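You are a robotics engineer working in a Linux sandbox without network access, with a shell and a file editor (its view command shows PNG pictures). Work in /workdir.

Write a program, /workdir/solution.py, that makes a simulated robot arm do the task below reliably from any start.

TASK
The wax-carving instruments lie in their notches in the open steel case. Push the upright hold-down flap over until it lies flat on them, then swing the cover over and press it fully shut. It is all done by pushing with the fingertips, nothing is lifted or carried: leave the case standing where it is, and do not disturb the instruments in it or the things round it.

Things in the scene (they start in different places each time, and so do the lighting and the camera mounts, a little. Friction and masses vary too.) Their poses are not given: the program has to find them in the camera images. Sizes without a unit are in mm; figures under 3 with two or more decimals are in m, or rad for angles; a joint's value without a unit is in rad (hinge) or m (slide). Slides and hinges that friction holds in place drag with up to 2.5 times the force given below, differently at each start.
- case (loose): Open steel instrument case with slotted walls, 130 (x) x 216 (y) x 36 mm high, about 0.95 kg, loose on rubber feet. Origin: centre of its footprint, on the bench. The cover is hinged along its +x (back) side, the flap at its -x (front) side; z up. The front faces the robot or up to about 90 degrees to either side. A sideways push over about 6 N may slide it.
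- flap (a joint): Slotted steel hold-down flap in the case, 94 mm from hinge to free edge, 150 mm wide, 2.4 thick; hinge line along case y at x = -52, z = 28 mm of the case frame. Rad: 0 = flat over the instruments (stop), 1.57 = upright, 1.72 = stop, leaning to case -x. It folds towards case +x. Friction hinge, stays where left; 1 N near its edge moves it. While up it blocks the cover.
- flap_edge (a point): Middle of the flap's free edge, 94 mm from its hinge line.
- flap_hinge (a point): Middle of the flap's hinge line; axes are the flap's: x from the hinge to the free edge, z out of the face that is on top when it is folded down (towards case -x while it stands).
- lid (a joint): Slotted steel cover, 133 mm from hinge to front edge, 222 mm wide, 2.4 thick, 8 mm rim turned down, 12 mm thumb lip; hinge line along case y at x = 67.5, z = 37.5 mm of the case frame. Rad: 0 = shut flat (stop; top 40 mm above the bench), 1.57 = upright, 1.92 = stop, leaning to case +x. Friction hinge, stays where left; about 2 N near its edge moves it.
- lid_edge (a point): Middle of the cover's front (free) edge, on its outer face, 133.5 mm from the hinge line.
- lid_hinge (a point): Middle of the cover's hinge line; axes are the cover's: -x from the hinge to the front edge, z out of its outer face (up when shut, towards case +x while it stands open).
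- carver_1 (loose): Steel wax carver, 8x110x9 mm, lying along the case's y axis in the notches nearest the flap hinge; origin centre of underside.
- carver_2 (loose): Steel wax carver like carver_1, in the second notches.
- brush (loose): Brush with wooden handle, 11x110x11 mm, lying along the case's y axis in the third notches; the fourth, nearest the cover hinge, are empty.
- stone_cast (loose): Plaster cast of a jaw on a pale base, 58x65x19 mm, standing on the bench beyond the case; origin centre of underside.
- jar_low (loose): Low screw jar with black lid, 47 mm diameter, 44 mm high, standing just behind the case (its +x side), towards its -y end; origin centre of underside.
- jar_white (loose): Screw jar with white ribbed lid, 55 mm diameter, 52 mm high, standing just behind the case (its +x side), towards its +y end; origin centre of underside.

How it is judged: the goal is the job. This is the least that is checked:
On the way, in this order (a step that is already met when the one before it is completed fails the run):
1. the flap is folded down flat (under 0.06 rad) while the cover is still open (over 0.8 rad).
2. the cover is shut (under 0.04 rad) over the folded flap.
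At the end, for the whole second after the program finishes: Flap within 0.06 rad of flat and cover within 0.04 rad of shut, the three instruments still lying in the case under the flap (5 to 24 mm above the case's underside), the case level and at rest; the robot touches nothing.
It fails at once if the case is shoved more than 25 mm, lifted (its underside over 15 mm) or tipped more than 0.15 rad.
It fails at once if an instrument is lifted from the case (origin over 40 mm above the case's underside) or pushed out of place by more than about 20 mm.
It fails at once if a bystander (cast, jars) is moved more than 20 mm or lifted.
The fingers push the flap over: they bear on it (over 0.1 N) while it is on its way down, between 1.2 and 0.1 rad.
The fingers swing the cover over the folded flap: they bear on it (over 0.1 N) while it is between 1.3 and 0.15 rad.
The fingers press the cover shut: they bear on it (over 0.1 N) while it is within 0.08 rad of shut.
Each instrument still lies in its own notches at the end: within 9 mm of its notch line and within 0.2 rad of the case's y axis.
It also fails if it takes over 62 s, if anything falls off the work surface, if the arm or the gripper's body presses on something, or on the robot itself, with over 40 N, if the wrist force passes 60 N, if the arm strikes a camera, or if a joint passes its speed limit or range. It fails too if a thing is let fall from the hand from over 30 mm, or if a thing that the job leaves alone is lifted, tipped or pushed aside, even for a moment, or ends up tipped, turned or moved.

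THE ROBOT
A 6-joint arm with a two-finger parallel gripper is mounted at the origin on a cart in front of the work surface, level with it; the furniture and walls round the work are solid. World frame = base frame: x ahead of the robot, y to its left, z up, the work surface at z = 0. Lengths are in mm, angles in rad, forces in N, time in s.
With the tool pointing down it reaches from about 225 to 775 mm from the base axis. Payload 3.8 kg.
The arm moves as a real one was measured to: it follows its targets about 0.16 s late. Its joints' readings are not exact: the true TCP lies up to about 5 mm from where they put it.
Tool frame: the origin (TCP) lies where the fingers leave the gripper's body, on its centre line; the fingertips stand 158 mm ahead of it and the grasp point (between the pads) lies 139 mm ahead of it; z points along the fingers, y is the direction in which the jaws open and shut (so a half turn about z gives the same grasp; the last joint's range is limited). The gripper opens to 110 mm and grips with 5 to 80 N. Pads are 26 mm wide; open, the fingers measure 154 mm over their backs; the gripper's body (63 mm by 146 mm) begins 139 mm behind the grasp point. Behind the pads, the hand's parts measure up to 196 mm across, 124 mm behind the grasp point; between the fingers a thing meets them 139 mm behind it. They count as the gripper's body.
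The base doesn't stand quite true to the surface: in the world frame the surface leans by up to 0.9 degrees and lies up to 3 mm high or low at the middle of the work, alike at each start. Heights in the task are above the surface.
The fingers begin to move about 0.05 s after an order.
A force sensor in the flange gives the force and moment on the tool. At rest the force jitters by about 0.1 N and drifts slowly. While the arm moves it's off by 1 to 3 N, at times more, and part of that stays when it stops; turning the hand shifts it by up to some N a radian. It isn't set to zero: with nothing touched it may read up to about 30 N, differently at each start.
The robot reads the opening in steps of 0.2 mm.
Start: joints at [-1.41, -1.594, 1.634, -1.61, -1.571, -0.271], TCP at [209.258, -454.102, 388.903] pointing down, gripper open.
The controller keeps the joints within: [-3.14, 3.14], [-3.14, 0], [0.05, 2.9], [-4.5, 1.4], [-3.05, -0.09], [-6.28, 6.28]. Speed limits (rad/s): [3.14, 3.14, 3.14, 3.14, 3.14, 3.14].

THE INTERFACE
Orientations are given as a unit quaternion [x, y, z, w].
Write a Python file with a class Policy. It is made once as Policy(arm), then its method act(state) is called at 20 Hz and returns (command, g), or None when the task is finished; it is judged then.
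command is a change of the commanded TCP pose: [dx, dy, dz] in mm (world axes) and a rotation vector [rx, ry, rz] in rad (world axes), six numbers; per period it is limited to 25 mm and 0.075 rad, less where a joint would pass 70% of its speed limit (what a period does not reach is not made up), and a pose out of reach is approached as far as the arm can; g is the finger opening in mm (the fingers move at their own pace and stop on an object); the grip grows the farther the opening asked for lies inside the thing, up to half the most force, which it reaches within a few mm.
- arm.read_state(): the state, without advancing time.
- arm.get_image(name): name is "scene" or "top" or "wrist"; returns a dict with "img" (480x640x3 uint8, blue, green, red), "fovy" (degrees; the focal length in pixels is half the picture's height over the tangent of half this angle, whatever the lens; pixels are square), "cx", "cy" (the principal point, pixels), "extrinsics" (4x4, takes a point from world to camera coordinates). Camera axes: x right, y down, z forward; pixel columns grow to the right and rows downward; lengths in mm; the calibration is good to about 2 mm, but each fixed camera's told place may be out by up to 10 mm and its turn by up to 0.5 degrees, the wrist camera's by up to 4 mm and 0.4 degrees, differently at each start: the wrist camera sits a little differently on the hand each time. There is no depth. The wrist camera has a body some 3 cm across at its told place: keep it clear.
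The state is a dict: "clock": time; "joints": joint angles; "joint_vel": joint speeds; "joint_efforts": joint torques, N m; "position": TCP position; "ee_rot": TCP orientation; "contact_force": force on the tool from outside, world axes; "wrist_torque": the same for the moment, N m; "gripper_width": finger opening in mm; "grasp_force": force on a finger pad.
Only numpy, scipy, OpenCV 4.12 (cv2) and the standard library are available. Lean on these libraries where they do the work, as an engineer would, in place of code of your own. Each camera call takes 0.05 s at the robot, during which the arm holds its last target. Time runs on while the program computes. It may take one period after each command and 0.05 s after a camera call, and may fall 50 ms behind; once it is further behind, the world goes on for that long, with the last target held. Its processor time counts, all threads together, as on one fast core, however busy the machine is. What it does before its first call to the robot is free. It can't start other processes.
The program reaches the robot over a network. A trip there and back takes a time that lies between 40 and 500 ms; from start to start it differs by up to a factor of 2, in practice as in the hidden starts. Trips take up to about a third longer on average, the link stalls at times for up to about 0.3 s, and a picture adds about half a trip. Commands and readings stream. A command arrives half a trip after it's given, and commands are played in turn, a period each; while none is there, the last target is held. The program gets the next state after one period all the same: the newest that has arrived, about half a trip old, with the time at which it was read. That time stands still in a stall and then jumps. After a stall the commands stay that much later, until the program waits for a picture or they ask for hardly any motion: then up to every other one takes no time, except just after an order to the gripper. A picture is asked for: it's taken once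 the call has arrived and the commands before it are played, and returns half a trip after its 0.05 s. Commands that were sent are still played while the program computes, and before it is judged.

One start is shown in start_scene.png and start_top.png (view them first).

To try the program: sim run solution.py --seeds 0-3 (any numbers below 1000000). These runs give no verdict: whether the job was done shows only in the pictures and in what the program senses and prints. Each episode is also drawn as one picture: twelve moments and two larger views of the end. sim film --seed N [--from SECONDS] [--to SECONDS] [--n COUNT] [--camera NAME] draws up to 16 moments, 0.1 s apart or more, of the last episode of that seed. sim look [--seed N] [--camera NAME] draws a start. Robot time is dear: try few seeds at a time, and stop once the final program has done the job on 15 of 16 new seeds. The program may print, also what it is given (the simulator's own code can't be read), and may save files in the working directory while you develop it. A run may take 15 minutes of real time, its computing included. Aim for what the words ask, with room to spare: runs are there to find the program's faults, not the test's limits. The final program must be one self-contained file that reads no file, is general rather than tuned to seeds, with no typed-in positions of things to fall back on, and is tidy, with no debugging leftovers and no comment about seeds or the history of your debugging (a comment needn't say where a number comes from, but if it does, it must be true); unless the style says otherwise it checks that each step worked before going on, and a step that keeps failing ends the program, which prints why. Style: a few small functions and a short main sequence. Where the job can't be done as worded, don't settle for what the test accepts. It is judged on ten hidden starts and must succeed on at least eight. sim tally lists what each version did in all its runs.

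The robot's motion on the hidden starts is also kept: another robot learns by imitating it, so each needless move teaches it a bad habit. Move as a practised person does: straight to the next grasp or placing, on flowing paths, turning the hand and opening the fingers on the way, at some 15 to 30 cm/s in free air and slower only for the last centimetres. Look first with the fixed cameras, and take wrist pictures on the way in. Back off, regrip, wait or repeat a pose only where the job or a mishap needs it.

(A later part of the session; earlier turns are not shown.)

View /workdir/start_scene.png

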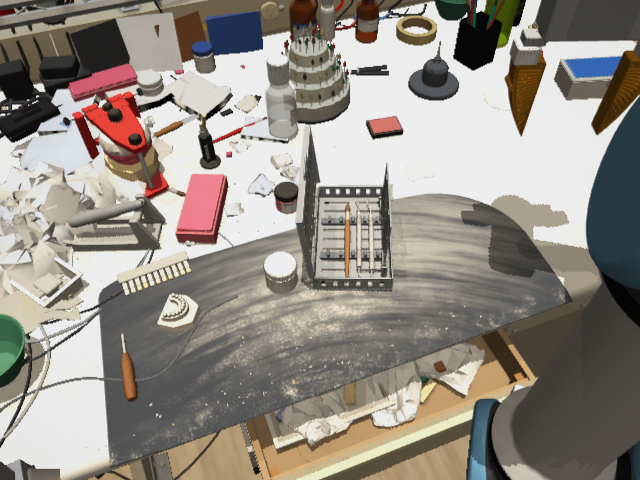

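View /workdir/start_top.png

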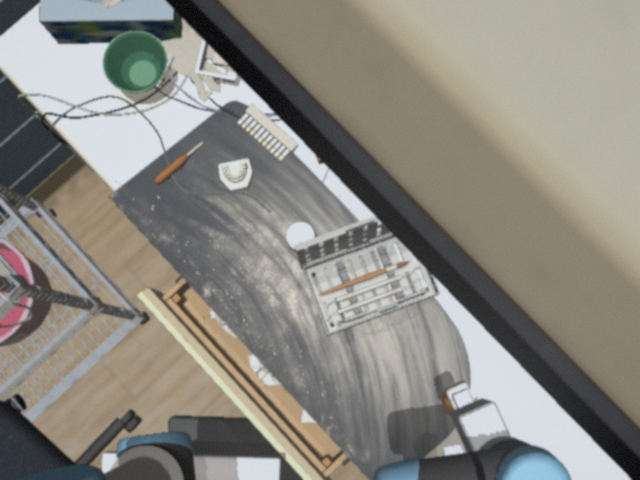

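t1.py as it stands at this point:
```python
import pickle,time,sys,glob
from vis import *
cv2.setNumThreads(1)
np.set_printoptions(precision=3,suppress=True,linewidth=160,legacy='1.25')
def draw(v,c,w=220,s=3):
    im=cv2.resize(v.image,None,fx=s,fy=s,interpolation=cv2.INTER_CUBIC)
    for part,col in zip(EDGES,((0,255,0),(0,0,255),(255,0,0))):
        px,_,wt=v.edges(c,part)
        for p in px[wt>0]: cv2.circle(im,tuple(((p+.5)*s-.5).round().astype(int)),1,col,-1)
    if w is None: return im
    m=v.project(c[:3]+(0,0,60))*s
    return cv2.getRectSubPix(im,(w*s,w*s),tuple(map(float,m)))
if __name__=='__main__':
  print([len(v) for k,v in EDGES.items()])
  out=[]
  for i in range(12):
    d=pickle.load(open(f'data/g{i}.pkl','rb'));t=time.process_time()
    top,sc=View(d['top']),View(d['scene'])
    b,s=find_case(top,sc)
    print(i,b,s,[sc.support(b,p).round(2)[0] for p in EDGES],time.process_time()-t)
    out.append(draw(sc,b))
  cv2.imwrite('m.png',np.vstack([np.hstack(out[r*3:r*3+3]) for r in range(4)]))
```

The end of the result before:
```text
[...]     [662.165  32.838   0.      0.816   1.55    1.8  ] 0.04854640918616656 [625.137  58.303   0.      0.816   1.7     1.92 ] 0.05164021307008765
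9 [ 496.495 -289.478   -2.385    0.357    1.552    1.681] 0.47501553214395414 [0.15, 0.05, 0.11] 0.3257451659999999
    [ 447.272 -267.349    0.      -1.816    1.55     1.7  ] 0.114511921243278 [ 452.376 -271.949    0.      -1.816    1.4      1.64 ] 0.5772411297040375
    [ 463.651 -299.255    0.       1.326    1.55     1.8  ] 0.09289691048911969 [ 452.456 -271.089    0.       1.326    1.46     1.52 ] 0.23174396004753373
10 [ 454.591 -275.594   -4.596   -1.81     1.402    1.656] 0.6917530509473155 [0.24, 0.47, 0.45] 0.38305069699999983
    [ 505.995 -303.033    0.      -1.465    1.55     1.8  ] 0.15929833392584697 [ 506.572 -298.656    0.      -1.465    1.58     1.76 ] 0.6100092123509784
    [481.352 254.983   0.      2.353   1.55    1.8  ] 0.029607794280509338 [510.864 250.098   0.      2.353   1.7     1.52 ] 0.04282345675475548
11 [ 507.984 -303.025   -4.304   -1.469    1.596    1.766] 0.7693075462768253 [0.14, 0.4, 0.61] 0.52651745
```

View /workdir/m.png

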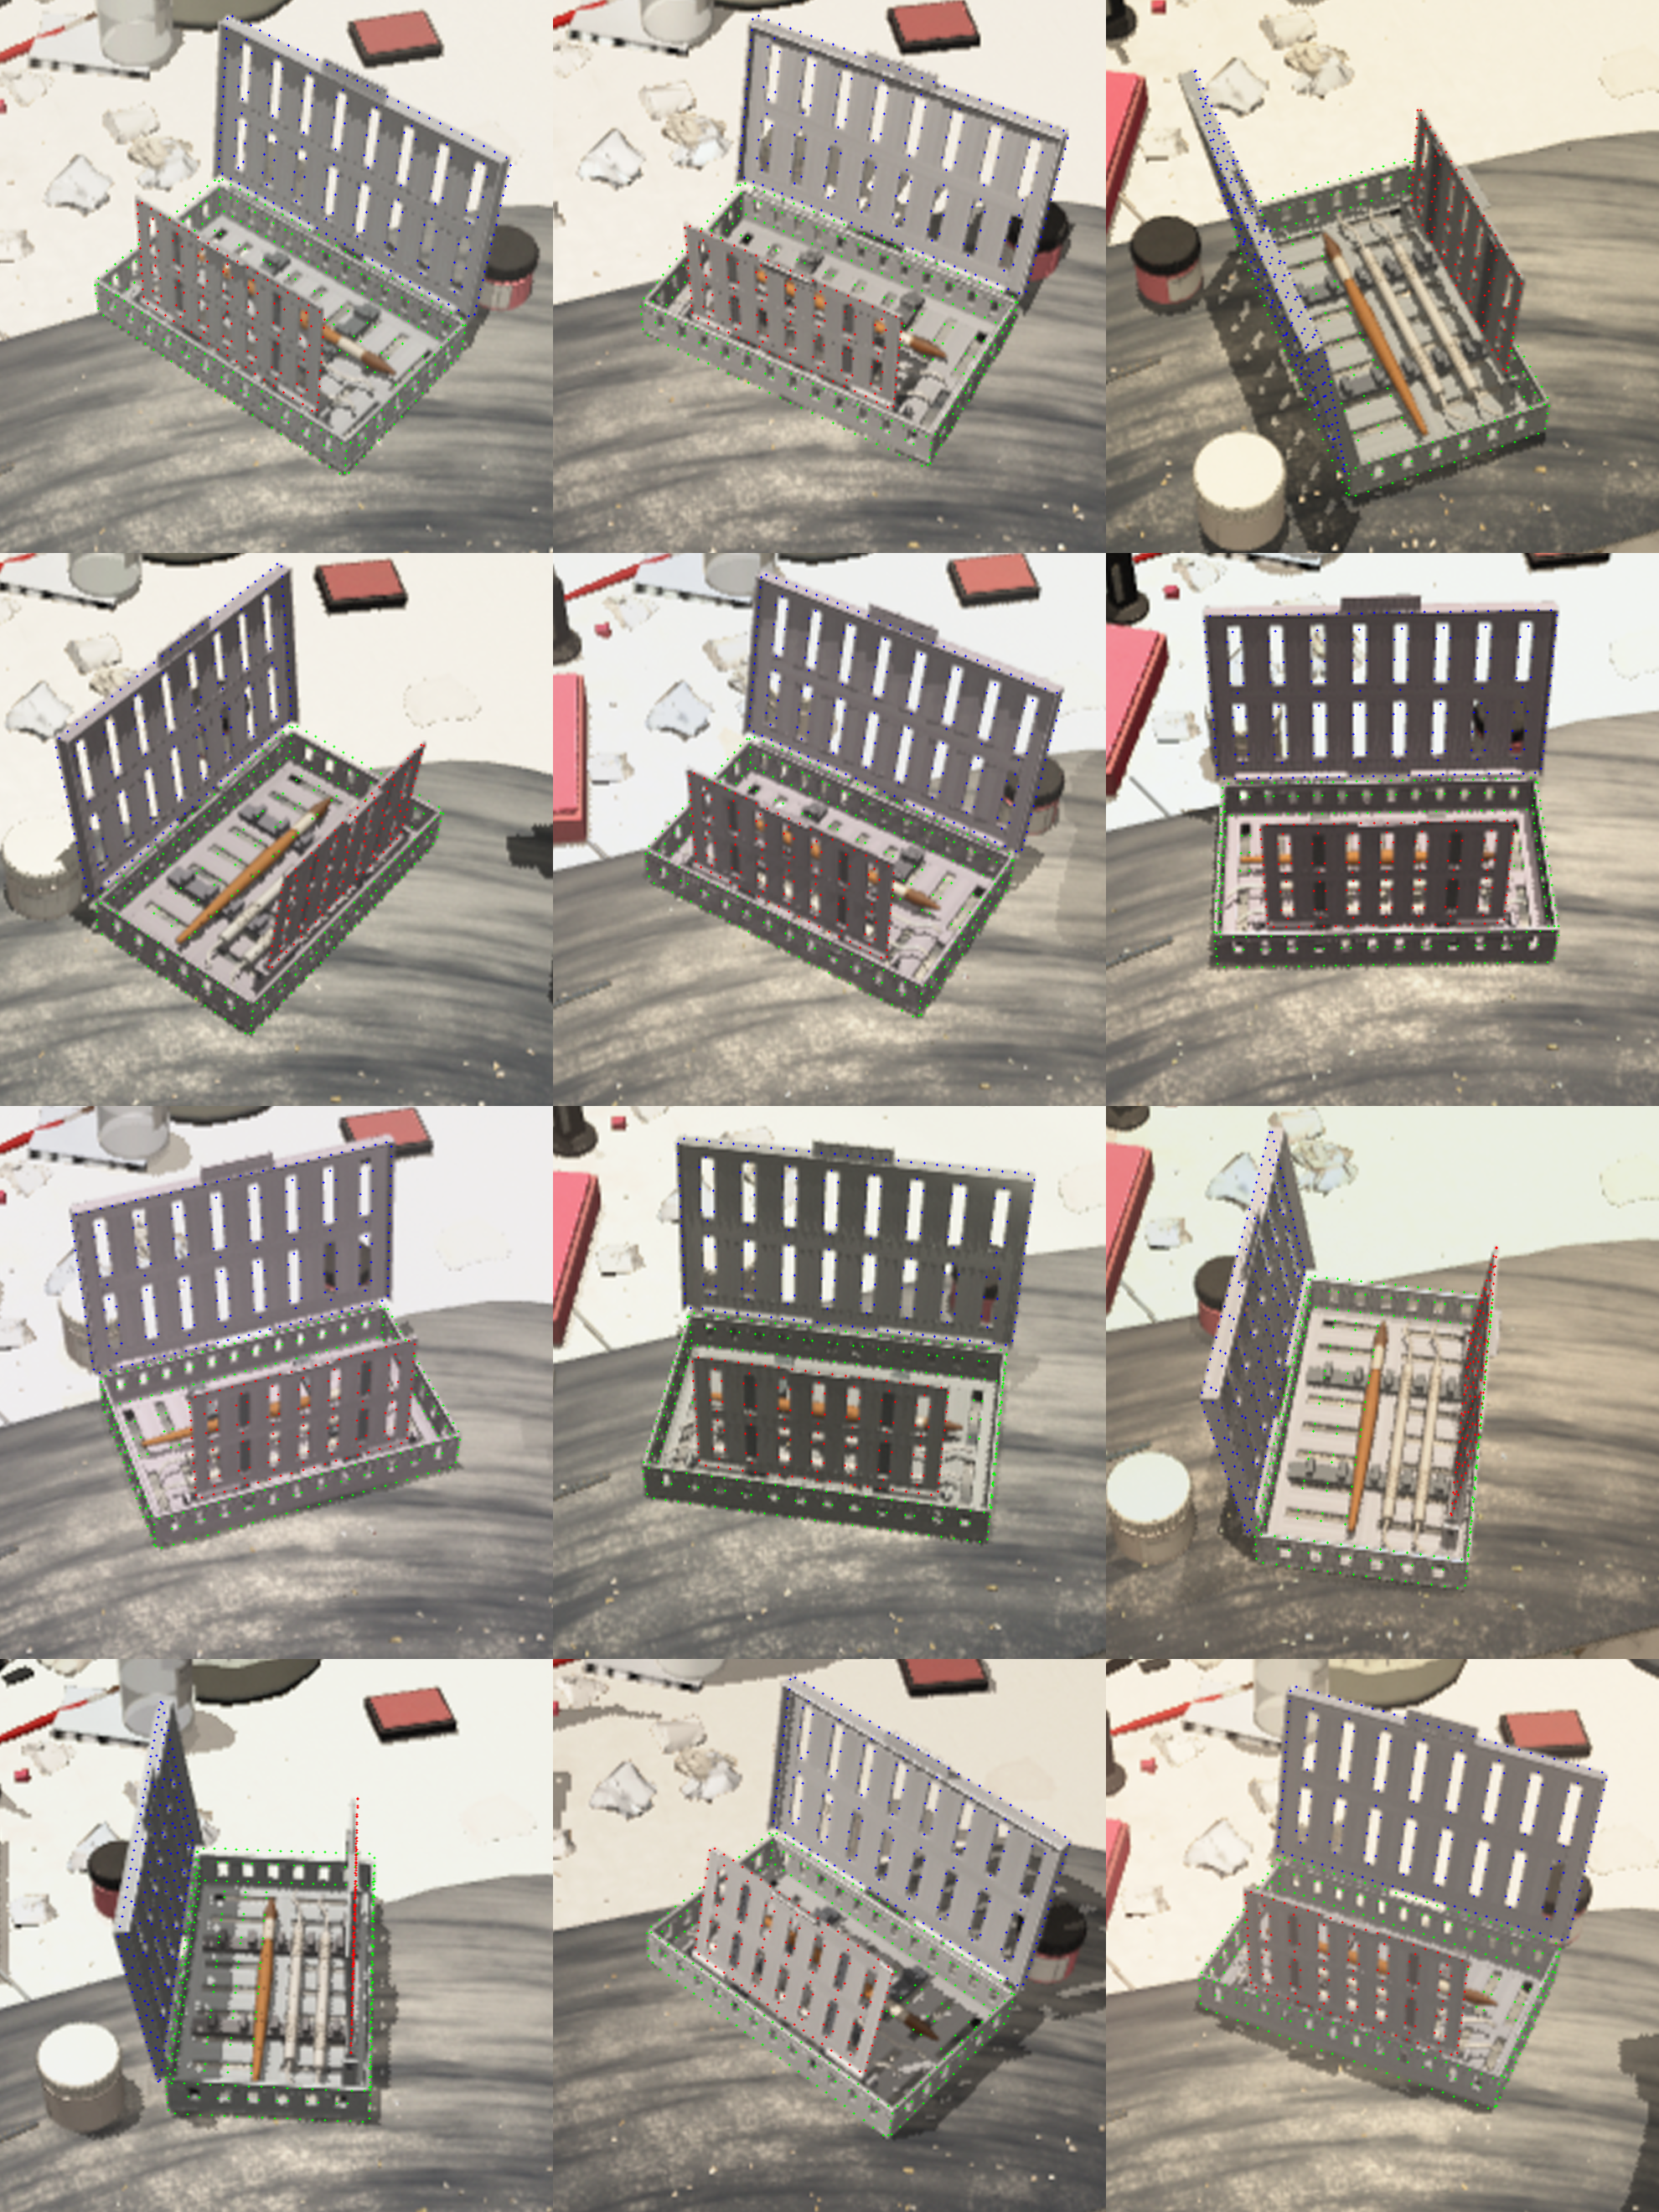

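```bash
cd /workdir; sed -i "/print('   ', above/d" vis.py; cat > mot.py <<'E'


# ---------------------------------------------------------------- motion

PERIOD = 0.05
FINGER_LENGTH = 158.0
TIP_HALF_WIDTH = 10.0
OPENING = 8.0
FREE_SPEED, SWING_SPEED, PRESS_SPEED, TURN_SPEED = 250.0, 130.0, 10.0, 1.3
PRESS_FORCE = 10.0


class Hand:
    def __init__(self, state):
        self.state = state
        across = Rotation.from_quat(state["ee_rot"]).apply((-1, 0, 0))
        self.sent = np.r_[self.tip(), np.arctan2(across[1], across[0])]
        self.aims = deque([self.sent] * 5, maxlen=5)

    def tip(self):
        return self.state["position"] - (0, 0, FINGER_LENGTH)

    def step(self, aim):
        self.aims.append(aim)
        pose = np.mean(self.aims, axis=0)
        change, self.sent = pose - self.sent, pose
        yield np.r_[change[:3], 0, 0, change[3]], OPENING

    def glide(self, case, points, speed):
        start = self.aims[-1]
        yaw = start[3] + (case[YAW] - start[3] + np.pi) % (2 * np.pi) - np.pi
        path = np.vstack([start, np.c_[to_world(case, points), np.full(len(points), yaw)]])
        legs = np.diff(path, axis=0)
        times = np.r_[0, np.maximum(np.linalg.norm(legs[:, :3], axis=1) / speed, np.abs(legs[:, 3]) / TURN_SPEED).cumsum()]
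        for t in np.linspace(0, times[-1], max(round(times[-1] / PERIOD), 1) + 1)[1:]:
            yield from self.step(np.array([np.interp(t, times, column) for column in path.T]))

    def press(self, lowest, zero):
        while self.state["contact_force"][2] - zero[2] < PRESS_FORCE:
            if self.tip()[2] < lowest:
                return False
            ahead = self.tip()[2] - self.sent[2]
            yield from self.step(self.aims[-1] - (0, 0, PRESS_SPEED * PERIOD * (ahead < 4), 0))
        self.sent = self.sent.copy()
        self.aims.extend([changed(self.sent, 2, self.tip()[2])] * 5)
        yield from self.step(self.aims[-1])
        return True


def swing_path(plate, angle):
    edge = on_plate(plate, angle, (plate.length, 0, plate.face))
    entry = edge - (plate.fold * 20, 0, 16)
    first = min(angle, np.pi / 2)
    radius = (entry[2] - plate.hinge[1]) / np.sin(first)
    last = 9 / (radius - 14)
    arc = [on_plate(plate, first + (last - first) * u, (radius - 14 * u ** 0.7, 0, plate.face)) for u in np.linspace(0, 1, 16)]
    return np.vstack([entry, arc]) - (plate.fold * TIP_HALF_WIDTH, 0, 0)


class Policy:
    def __init__(self, arm):
        self.arm = arm
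        self.hand = Hand(arm.read_state())
        self.job = self.run()

    def act(self, state):
        self.hand.state = state
        return next(self.job, None)

    def look(self, name):
        return View(self.arm.get_image(name))

    def run(self):
        hand = self.hand
        case, score = find_case(self.look("top"), self.look("scene"))
        print(case, score)
        entry = swing_path(FLAP, case[FLAP_ANGLE])[0]
        yield from hand.glide(case, [(entry[0] - 10, 0, 175)], FREE_SPEED)
        view = self.look("wrist")
        case, score = search(view, case, 18, {p: case[p.index] + np.array([-0.04, 0, 0.04]) for p in (FLAP, COVER)})
        case = refine(view, case)
        print(case, score)
        for plate in (FLAP, COVER):
            path = swing_path(plate, case[plate.index])
            if plate is COVER:
                yield from hand.glide(case, [(15, 0, 170), (40, 0, 205), (path[0][0], 0, 205)], FREE_SPEED)
            yield from hand.glide(case, path[:1], 180)
            zero = hand.state["contact_force"]
            yield from hand.glide(case, path[1:], SWING_SPEED)
            stop = case[2] + plate.hinge[1] + plate.face
            ok = yield from hand.press(stop - 9, zero)
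            print(plate.name, ok, hand.tip()[2], stop, hand.state['clock'])
            self.look("wrist")
        yield from hand.glide(case, [(path[-1][0], 0, 110)], 180)
        for _ in range(10):
            yield from hand.step(hand.aims[-1])
        self.look("wrist")
E
cat > dbg.py <<'E'


import pickle as _pk, glob as _gl, time as _tm
np.set_printoptions(precision=3, suppress=True, linewidth=160)
_P = Policy
class _Arm:
    def __init__(s, arm, log): s.arm, s.log = arm, log
    def read_state(s): return s.arm.read_state()
    def get_image(s, n):
        p = s.arm.get_image(n); s.log['pics'].append((n, len(s.log['rows']), p)); return p
class Policy(_P):
    def __init__(s, arm):
        s.log = {'pics': [], 'rows': []}; s.raw = arm
        super().__init__(_Arm(arm, s.log))
    def act(s, st):
        t = _tm.process_time()
        r = super().act(st)
        s.log['rows'].append((st, s.hand.sent.copy(), _tm.process_time() - t))
        if r is None:
            s.log['end'] = {n: s.raw.get_image(n) for n in ('top', 'scene')}
            k = len(_gl.glob('/workdir/data/r*.pkl'))
            _pk.dump(s.log, open(f'/workdir/data/r{k}.pkl', 'wb')); print('log', k)
        return r
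E
cat vis.py mot.py dbg.py > try.py; sim run try.py --seeds 5
```

```text
seed 5: ran (13.1 s, 0.23 s of it while the program computed)
  peaks (forces smoothed over 0.04 s; joint_speed as a share of its limit): {'wrist_N': 35.89, 'joint_speed': 0.22}
  printed:
    [ 504.751 -234.987   -2.741   -1.068    1.516    1.703] 1.166947294483929
    [ 497.189 -238.392   -8.011   -1.073    1.52     1.73 ] 0.24483117894968598
    flap True 22.469911882193713 21.188736002925438 5.4
    cover True 33.52872691279188 31.98873600292544 10.175
    log 0
seed 5 drawn, picture: /workdir/pics/film_13_5.png
1 run
```

```bash
cd /workdir; cat > an.py <<'E'
from t1 import *
k=sys.argv[1];L=pickle.load(open(f'data/r{k}.pkl','rb'))
f0=L['rows'][0][0]['contact_force'];yaw=L['rows'][-1][1][3];c,s=np.cos(yaw),np.sin(yaw);M=np.array([[c,s,0],[-s,c,0],[0,0,1]])
pi={n:nm for nm,n,p in L['pics']};pv=None
for i,(st,sent,dt) in enumerate(L['rows']):
    p=st['position']-(0,0,158)
    v=0 if pv is None else np.linalg.norm(p-pv[0])/max(st['clock']-pv[1],1e-3);pv=p,st['clock']
    print(i,'%.2f'%st['clock'],(M@sent[:3]).round(1)[[0,2]],(M@p).round(1)[[0,2]],'v%.0f'%v,(M@(st['contact_force']-f0)).round(1),'%.0f'%st['gripper_width'],'cpu %.0f'%(dt*1e3) if dt>.005 else '',pi.get(i,''))
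cv2.imwrite('m.png',np.vstack([np.hstack([p['img'] for n,_,p in L['pics'] if n=='wrist'][a:a+2]) for a in (0,2)]))
E
python3 an.py 0
```

View /workdir/pics/film_13_5.png

View /workdir/m.png

```text
0 0.00 [498.  230.5] [498.9 230.9] v0 [0. 0. 0.] 111 cpu 455 scene
1 0.73 [496.3 229.8] [498.9 230.9] v0 [-0.2  0.2  0.1] 111  
2 0.79 [493.7 228.7] [498.9 230.9] v1 [-0.1 -0.4 -0.1] 111  
3 0.83 [490.2 227.2] [498.8 230.9] v7 [ 0.1 -0.5  0.2] 104  
4 0.88 [485.8 225.4] [498.5 230.7] v24 [ 0.3 -0.5 -0.2] 91  
5 0.94 [481.5 223.6] [497.2 230. ] v55 [ 0.7 -1.3 -0.2] 65  
6 0.99 [477.1 221.7] [495.5 229.4] v97 [-0.6 -1.2  1.6] 45  
7 1.04 [472.7 219.9] [493.2 228.4] v133 [ 0.3 -1.5  0.9] 24  
8 1.08 [468.4 218.1] [490.8 227.3] v169 [-0.1 -1.9  0.7] 15  
9 1.14 [464.  216.2] [486.7 225.6] v201 [-0.5 -1.1  1.8] 10  
10 1.19 [459.6 214.4] [482.8 224. ] v223 [-1.  -1.3  1. ] 9  
11 1.23 [455.3 212.6] [479.4 222.6] v233 [-1.1 -2.2  0.7] 8  
12 1.29 [450.9 210.7] [474.5 220.5] v239 [0.1 0.4 0.4] 8  
13 1.34 [446.6 208.9] [470.2 218.7] v243 [-0.5 -0.6 -0.5] 8  
14 1.39 [442.2 207.1] [465.9 216.9] v245 [ 2.3 -0.5  0.2] 8  
15 1.44 [437.8 205.2] [461.6 215.1] v245 [1.  0.3 0.5] 8  
16 1.49 [433.5 203.4] [457.2 213.2] v246 [ 0.6 -0.5  0.5] 8  
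17 1.54 [429.1 201.6] [452.9 211.4] v246 [ 1.5 -0.1 -0.7] 8  
18 1.58 [424.7 199.8] [449.2 209.9] v246 [0.3 0.3 0.4] 8  
19 1.62 [420.4 197.9] [445.6 208.4] v246 [ 0.2  0.8 -0.3] 8  
20 1.69 [416.  196.1] [439.8 205.9] v246 [ 0.7 -0.3 -0.1] 8  
21 1.73 [411.6 194.3] [436.2 204.4] v246 [ 1.2 -0.6  0.5] 8  
22 1.78 [407.3 192.4] [431.8 202.5] v246 [ 0.7 -1.8  0.3] 8  
23 1.84 [402.9 190.6] [426.7 200.4] v246 [ 0.7  0.3 -0.3] 8  
24 1.89 [398.5 188.8] [422.4 198.6] v246 [ 0.3 -0.6  0.5] 8  
25 1.94 [394.2 186.9] [418.  196.8] v246 [ 0.4 -0.3 -0.2] 8  
26 1.98 [389.8 185.1] [414.4 195.2] v247 [ 1.  -0.6  0.9] 8  
27 1.98 [385.5 183.3] [414.4 195.2] v0 [ 1.  -0.6  0.9] 8  
28 2.09 [381.1 181.4] [405.  191.2] v246 [0.8 0.9 1.5] 8  
29 2.14 [376.7 179.6] [400.8 189.5] v232 [-0.5 -0.5 -0.1] 8  
30 2.19 [372.4 177.8] [396.8 187.9] v222 [ 0.3 -0.5 -0.1] 8  
31 2.24 [368.  175.9] [392.8 186.2] v227 [-0.4 -1.2  0.1] 8  
32 2.27 [364.7 172.6] [390.8 185.3] v233 [ 0.7 -0.7  0.3] 8 cpu 58 wrist
33 2.56 [362.6 167.8] [370.  176.7] v197 [ 0.6  0.5 -0.8] 8  
34 2.61 [361.5 161.5] [369.1 176.3] v51 [ 0.7 -0.2  0.1] 8  
35 2.66 [361.5 153.7] [368.2 175.7] v53 [ 1.4 -0.6  0.4] 8  
36 2.71 [362.7 144.4] [366.9 174.2] v87 [ 0.5 -0.9  1.2] 8  
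37 2.76 [363.8 135.1] [365.3 171.5] v113 [ 0.7 -0.4  0.9] 8  
38 2.80 [364.9 125.8] [364.1 168.1] v126 [0.4 0.6 1.4] 8  
39 2.85 [366.  116.5] [363.1 162.6] v132 [-0.3  1.   1.2] 8  
40 2.91 [368.2 109.1] [362.9 154.3] v146 [0.5 1.  0.8] 8  
41 2.96 [371.5 103.5] [363.4 146.2] v164 [0.9 1.7 0.8] 8  
42 3.00 [375.8  99.8] [364. 139.] v174 [2.  0.  0.6] 8  
43 3.06 [381.1  97.5] [365.1 128.7] v178 [ 0.9  0.3 -0.2] 8  
44 3.11 [387.4  96.5] [366.6 120.4] v169 [ 0.  -0.6  0.2] 8  
45 3.15 [393.6  95.1] [368.3 114.3] v152 [ 0.7 -0.9 -0.4] 8  
46 3.21 [399.6  93. ] [371.8 107.5] v132 [0.6 0.3 0.4] 8  
47 3.26 [405.5  90.3] [375.8 103.2] v117 [-1.4 -1.3  0.6] 8  
48 3.31 [411.1  87.2] [380.7 100.2] v115 [-0.1 -0.5  1. ] 8  
49 3.36 [416.6  83.8] [386.1  97.9] v117 [-1.5  0.5  1. ] 8  
50 3.41 [421.7  79.9] [391.8  95.8] v122 [-1.9 -1.2  0.7] 8  
51 3.46 [426.4  75.6] [397.6  93.5] v125 [-1.2 -1.5  0.7] 8  
52 3.51 [430.8  70.9] [403.4  90.9] v127 [-1.3 -0.   1. ] 8  
53 3.56 [434.8  65.9] [409.   87.9] v127 [0.2 0.1 1.7] 8  
54 3.60 [438.2  60.5] [413.5  85.2] v127 [-1.6 -0.4  1.3] 8  
55 3.65 [441.2  54.8] [418.7  81.5] v127 [-1.3  0.4  0.3] 8  
56 3.68 [443.6  48.9] [422.   78.8] v128 [-0.5  0.6  1.9] 8  
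57 3.68 [445.5  42.8] [422.   78.8] v0 [-0.5  0.6  1.9] 8  
58 3.81 [446.7  37.8] [432.9  67.3] v127 [0.2 0.2 1. ] 8  
59 3.85 [447.5  34. ] [435.8  63.2] v120 [ 1.3 -1.   0.4] 8  
60 3.90 [447.9  31.4] [438.6  58.6] v108 [-0.2  0.6  0.3] 8  
61 3.96 [448.   30.1] [441.5  52.8] v111 [ 0.7 -0.1  2.3] 8  
62 4.01 [448.   30.1] [443.5  47.6] v112 [1.5 1.1 1.1] 8  
63 4.06 [448.   30.1] [445.1  42.6] v104 [0.9 0.4 1.9] 8  
64 4.10 [448.   30.1] [446.1  39. ] v89 [ 0.7 -0.   1.3] 8  
65 4.16 [448.   30.1] [447.   35.1] v69 [ 0.8  0.  -0.3] 8  
66 4.21 [448.  30.] [447.4  32.9] v44 [1.1 0.5 0.7] 8  
67 4.26 [448.   29.8] [447.7  31.6] v26 [-0.1  0.8  0.9] 8  
68 4.30 [448.   29.5] [447.8  31. ] v15 [ 0.1 -0.5  1.2] 8  
69 4.35 [448.   29.1] [447.9  30.6] v8 [0.2 0.2 1.2] 8  
70 4.41 [448.   28.6] [447.9  30.4] v5 [0.  0.4 1.6] 8  
71 4.46 [448.   28.1] [448.   30.2] v3 [-0.4  0.3  1.7] 8  
72 4.51 [448.   27.6] [448.  30.] v4 [-0.3 -0.   1.5] 8  
73 4.56 [448.   27.1] [448.   29.8] v5 [0.3 0.2 1.5] 8  
74 4.61 [448.   26.6] [448.   29.4] v7 [0.5 0.2 1.4] 8  
75 4.65 [448.   26.1] [448.   29.1] v8 [0.5 0.4 1.3] 8  
76 4.71 [448.   25.6] [448.   28.6] v9 [0.6 0.4 1.8] 8  
77 4.76 [448.   25.1] [448.   28.1] v9 [0.6 0.7 1.4] 8  
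78 4.80 [448.   24.6] [448.   27.7] v9 [0.8 0.3 0.7] 8  
79 4.84 [448.   24.1] [448.   27.3] v10 [0.4 0.2 1.4] 8  
80 4.91 [448.   23.6] [448.   26.7] v10 [ 0.6 -0.   0.7] 8  
81 4.96 [448.   23.1] [448.   26.2] v10 [0.4 0.  1.2] 8  
82 5.01 [448.   22.6] [448.1  25.7] v10 [0.6 0.1 1.8] 8  
83 5.05 [448.   22.1] [448.1  25.3] v10 [0.1 0.2 1.2] 8  
84 5.11 [448.   21.6] [448.1  24.7] v10 [0.3 0.8 1.6] 8  
85 5.16 [448.   21.1] [448.1  24.2] v10 [0.9 0.8 2. ] 8  
86 5.21 [448.   20.6] [448.1  23.7] v10 [0.5 0.2 2.8] 8  
87 5.26 [448.   20.1] [448.1  23.3] v8 [-0.2  0.2  6.7] 8  
88 5.29 [448.   19.6] [448.1  23.1] v6 [-1.5 -0.7  8.8] 8  
89 5.36 [448.   22.7] [448.2  22.7] v6 [-3.5 -1.1 14.6] 8  
90 5.40 [448.2  25.2] [448.2  22.5] v6 [-4.4 -1.9 17.2] 8 cpu 13 wrist
91 5.62 [448.7  30.2] [448.1  22.8] v1 [-2.7 -1.8 12.2] 8  
92 5.67 [449.5  37.7] [448.1  23. ] v4 [-1.3 -1.4  8.8] 8  
93 5.72 [450.5  47.7] [448.1  23.3] v8 [-0.4 -0.4  5.4] 8  
94 5.78 [451.7  60.3] [448.1  24.6] v22 [ 0.6  0.4 -0.9] 8  
95 5.83 [452.9  72.8] [448.4  27.4] v56 [ 0.7 -0.4 -0. ] 8  
96 5.88 [454.2  85.3] [448.9  32.3] v100 [ 0.3 -0.9 -0.8] 8  
97 5.92 [455.4  97.8] [449.5  38.2] v142 [-0.  -0.8 -0.8] 8  
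98 5.97 [456.6 110.3] [450.5  47.3] v182 [ 0.2 -1.1 -0.6] 8  
99 6.03 [457.9 122.8] [451.9  59.3] v208 [ 0.8 -0.5 -1.1] 8  
100 6.07 [459.1 135.4] [452.9  68.4] v219 [ 1.7 -0.3 -0.2] 8  
101 6.12 [461.4 147.5] [454.3  81.9] v232 [-0.4  0.4 -0.9] 8  
102 6.17 [464.9 159.1] [455.5  93.9] v242 [ 1.5 -0.1 -0.3] 8  
103 6.22 [469.7 170.3] [456.8 106.2] v246 [ 0.  -0.6 -0.4] 8  
104 6.27 [476.1 180.2] [457.9 116.5] v249 [-1.3  0.3 -1.6] 8  
105 6.33 [484.8 187.5] [459.9 130.8] v248 [-1.  -1.4  0.2] 8  
106 6.38 [494.7 192.7] [462.3 142.9] v246 [-0.6  0.1  0. ] 8  
107 6.42 [505.6 195.9] [465.1 152.6] v243 [-0.8  0.6 -0.1] 8  
108 6.47 [517.6 197. ] [469.6 163.6] v238 [ 0.5 -0.1 -0.3] 8  
109 6.53 [530.2 197. ] [476.8 174.9] v229 [ 0.4  0.2 -0.5] 8  
110 6.58 [542.8 197. ] [484.5 182.7] v220 [0.6 0.2 0.8] 8  
111 6.62 [552.8 195.3] [493.6 188.5] v216 [-0.7  1.5  1.2] 8  
112 6.67 [560.4 191.8] [502.1 192. ] v219 [-0.3  2.   1.9] 8  
113 6.72 [565.4 186.6] [515.1 194.8] v228 [ 0.6 -1.5  2.4] 8  
114 6.78 [567.9 179.6] [526.7 195.9] v233 [ 0.2 -1.8 -0. ] 8  
115 6.82 [567.9 170.9] [535.9 195.9] v222 [ 0.8 -0.4  0.7] 8  
116 6.88 [567.9 162.3] [547.3 194.1] v198 [0.4 1.2 0.2] 8  
117 6.92 [566.6 155.3] [555.  190.9] v167 [ 1.2 -0.3  0.2] 8  
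118 6.97 [564.  150.1] [559.8 187. ] v148 [1.3 0.2 0.3] 8  
119 7.03 [560.2 146.6] [563.9 179.6] v145 [2.  0.7 0.3] 8  
120 7.08 [555.  144.9] [565.7 172.5] v147 [ 1.  -1.   0.4] 8  
121 7.12 [548.5 144.9] [566.2 166.4] v147 [ 1.6 -1.6 -0.2] 8  
122 7.17 [542.1 144.9] [565.5 159.7] v134 [ 0.1 -1.1  0.2] 8  
123 7.22 [535.6 144.7] [563.1 153.4] v115 [ 1.6 -0.1 -0.4] 8  
124 7.28 [529.2 144.3] [559.6 149.7] v102 [ 2.6 -0.9  0.2] 8  
125 7.33 [522.8 143.5] [555.  147.4] v103 [ 1.1 -0.2  0.4] 8  
126 7.38 [516.5 142.5] [549.6 146.2] v111 [ 1.8  0.9 -0.7] 8  
127 7.42 [510.2 141. ] [544.9 145.8] v113 [ 3.7 -0.9  2. ] 8  
128 7.47 [504.  139.2] [537.8 145.3] v121 [4.  0.7 1.3] 8  
129 7.53 [497.9 137.2] [531.6 144.7] v126 [ 3.6 -0.9  2. ] 8  
130 7.58 [491.9 134.8] [525.3 143.9] v127 [ 3.6 -0.2  0.7] 8  
131 7.62 [486.  132.2] [519.  142.8] v127 [ 4.2 -0.5  1.2] 8  
132 7.67 [480.3 129.3] [512.8 141.5] v128 [ 3.4 -0.5  1.7] 8  
133 7.72 [474.7 126. ] [507.6 140.1] v128 [ 3.3 -0.3  2. ] 8  
134 7.78 [469.4 122.4] [500.4 137.9] v128 [2.6 0.4 2.6] 8  
135 7.83 [464.2 118.6] [494.4 135.7] v128 [ 3.3 -0.1  1.5] 8  
136 7.88 [459.3 114.4] [488.5 133.1] v128 [ 3.6 -0.3  2.8] 8  
137 7.92 [454.6 110. ] [482.8 130.3] v128 [3.  0.3 2. ] 8  
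138 7.97 [450.3 105.2] [478.1 127.7] v128 [2.4 1.5 2.7] 8  
139 8.03 [446.1 100.3] [471.8 123.6] v129 [1.5 1.3 3.3] 8  
140 8.07 [442.3  95.1] [466.6 119.8] v129 [2.  0.5 3.4] 8  
141 8.10 [438.9  89.7] [464.1 117.8] v128 [1.4 0.1 2.8] 8  
142 8.10 [435.7  84.1] [464.1 117.8] v0 [1.4 0.1 2.8] 8  
143 8.10 [432.9  78.3] [464.1 117.8] v0 [1.4 0.1 2.8] 8  
144 8.28 [430.5  72.3] [448.5 102.4] v126 [0.  0.6 1.4] 8  
145 8.32 [428.4  66.2] [445.8  99.2] v84 [0.4 0.7 2.8] 8  
146 8.38 [426.7  60. ] [443.7  96.6] v67 [2.7 0.  2.3] 8  
147 8.42 [425.4  53.7] [441.8  93.7] v83 [1.1 0.5 2.9] 8  
148 8.47 [424.4  48.7] [439.1  89.4] v101 [0.8 1.  3.6] 8  
149 8.52 [423.9  44.8] [436.4  84.4] v114 [ 0.3 -0.2  3. ] 8  
150 8.57 [423.6  42.3] [433.4  78. ] v121 [-0.2  1.7  3. ] 8  
151 8.62 [423.5  41. ] [431.1  72.2] v125 [-0.5  0.4  3.1] 8  
152 8.68 [423.5  41. ] [429.1  66.2] v127 [0.2 1.  2.5] 8  
153 8.72 [423.5  41. ] [427.4  60.2] v124 [0.3 1.4 2. ] 8  
154 8.78 [423.5  41. ] [426.1  54.8] v112 [0.  1.3 2.5] 8  
155 8.82 [423.5  41. ] [425.2  50.9] v96 [-0.7  0.1  2.8] 8  
156 8.86 [423.5  41. ] [424.6  47.7] v79 [-0.2  0.2  1.6] 8  
157 8.92 [423.5  40.9] [424.   44.5] v55 [-0.1  0.6  1.4] 8  
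158 8.97 [423.5  40.7] [423.7  42.8] v29 [0.1 0.5 1.9] 8  
159 9.03 [423.5  40.4] [423.6  42. ] v16 [-0.3  0.4  2.2] 8  
160 9.07 [423.5  40. ] [423.6  41.6] v9 [-0.2  0.6  2.3] 8  
161 9.12 [423.5  39.5] [423.5  41.3] v6 [-0.6  0.9  2.9] 8  
162 9.18 [423.5  39. ] [423.5  41. ] v5 [-0.6  1.1  2.6] 8  
163 9.22 [423.5  38.5] [423.5  40.8] v5 [-0.7  1.1  2.4] 8  
164 9.28 [423.5  38. ] [423.5  40.5] v7 [-0.2  0.8  3.1] 8  
165 9.28 [423.5  37.5] [423.5  40.4] v7 [-0.5  0.6  2.9] 8  
166 9.28 [423.5  37. ] [423.5  40.4] v0 [-0.5  0.6  2.9] 8  
167 9.28 [423.5  36.5] [423.5  40.4] v0 [-0.5  0.6  2.9] 8  
168 9.47 [423.5  36. ] [423.4  38.9] v8 [-0.8  0.8  2.5] 8  
169 9.51 [423.5  35.5] [423.4  38.8] v4 [-0.2  0.2  2.8] 8  
170 9.57 [423.5  35. ] [423.4  38.5] v4 [-0.5  0.3  2.8] 8  
171 9.62 [423.5  34.5] [423.4  38.3] v6 [-0.4  0.2  3.4] 8  
172 9.68 [423.5  34. ] [423.4  37.8] v8 [-0.9  0.7  3. ] 8  
173 9.72 [423.5  33.5] [423.4  37.4] v9 [-0.6  1.1  2.6] 8  
174 9.78 [423.5  33. ] [423.4  36.9] v9 [-0.6  0.3  2.8] 8  
175 9.82 [423.5  32.5] [423.4  36.4] v10 [-1.2  0.4  2.7] 8  
176 9.87 [423.5  32. ] [423.4  36. ] v10 [-1.1  0.5  3.1] 8  
177 9.93 [423.5  31.5] [423.4  35.4] v10 [-0.9  0.8  2.7] 8  
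178 9.96 [423.5  31. ] [423.4  35.1] v9 [-0.9  0.5  2.2] 8  
179 10.03 [423.5  30.5] [423.4  34.4] v10 [-1.2  0.1  4.9] 8  
180 10.07 [423.5  30. ] [423.5  34.1] v7 [-2.2 -0.7  9.5] 8  
181 10.12 [423.5  33.8] [423.5  33.8] v6 [-4.  -1.  13.4] 8  
182 10.18 [423.5  35.5] [423.5  33.5] v5 [-5.4 -1.9 18.3] 8 cpu 10 wrist
183 10.47 [423.5  38.9] [423.5  33.6] v0 [-6.3 -2.  15.9] 8  
184 10.53 [423.5  44. ] [423.5  33.9] v6 [-4.5 -1.5 11.4] 8  
185 10.58 [423.5  50.8] [423.5  34.3] v6 [-2.  -0.3  5.6] 8  
186 10.62 [423.5  59.4] [423.4  34.8] v13 [-0.6  0.9 -0.4] 8  
187 10.68 [423.5  67.9] [423.4  36.3] v29 [ 0.2  0.  -0.9] 8  
188 10.72 [423.5  76.4] [423.4  39.1] v57 [ 1.1  0.6 -1. ] 8  
189 10.78 [423.5  84.9] [423.4  44.4] v91 [ 0.6  0.9 -0.9] 8  
190 10.82 [423.5  91.8] [423.4  49.4] v121 [-0.3  0.8 -0.8] 8  
191 10.88 [423.5  96.9] [423.5  56.5] v142 [ 1.  -0.4 -0.9] 8  
192 10.93 [423.5 100.3] [423.6  64.3] v155 [-0.5 -0.8 -0.5] 8  
193 10.97 [423.5 102. ] [423.7  72.3] v161 [-0.1  0.5  0.7] 8  
194 11.03 [423.5 102. ] [423.7  81.3] v153 [-0.2 -0.   2.4] 8  
195 11.08 [423.5 102. ] [423.7  87.9] v132 [0.1 1.1 0.9] 8  
196 11.13 [423.5 102. ] [423.7  93.2] v106 [ 0.  -0.1  0.9] 8  
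197 11.18 [423.5 102. ] [423.7  97. ] v76 [ 0.5  0.5 -0.2] 8  
198 11.23 [423.5 102. ] [423.6  99.3] v46 [1.  0.4 0.3] 8  
199 11.28 [423.5 102. ] [423.6 100.6] v25 [-0.  -0.2 -0.3] 8  
200 11.33 [423.5 102. ] [423.5 101.2] v13 [ 1.   0.5 -0.3] 8 cpu 8 wrist
```

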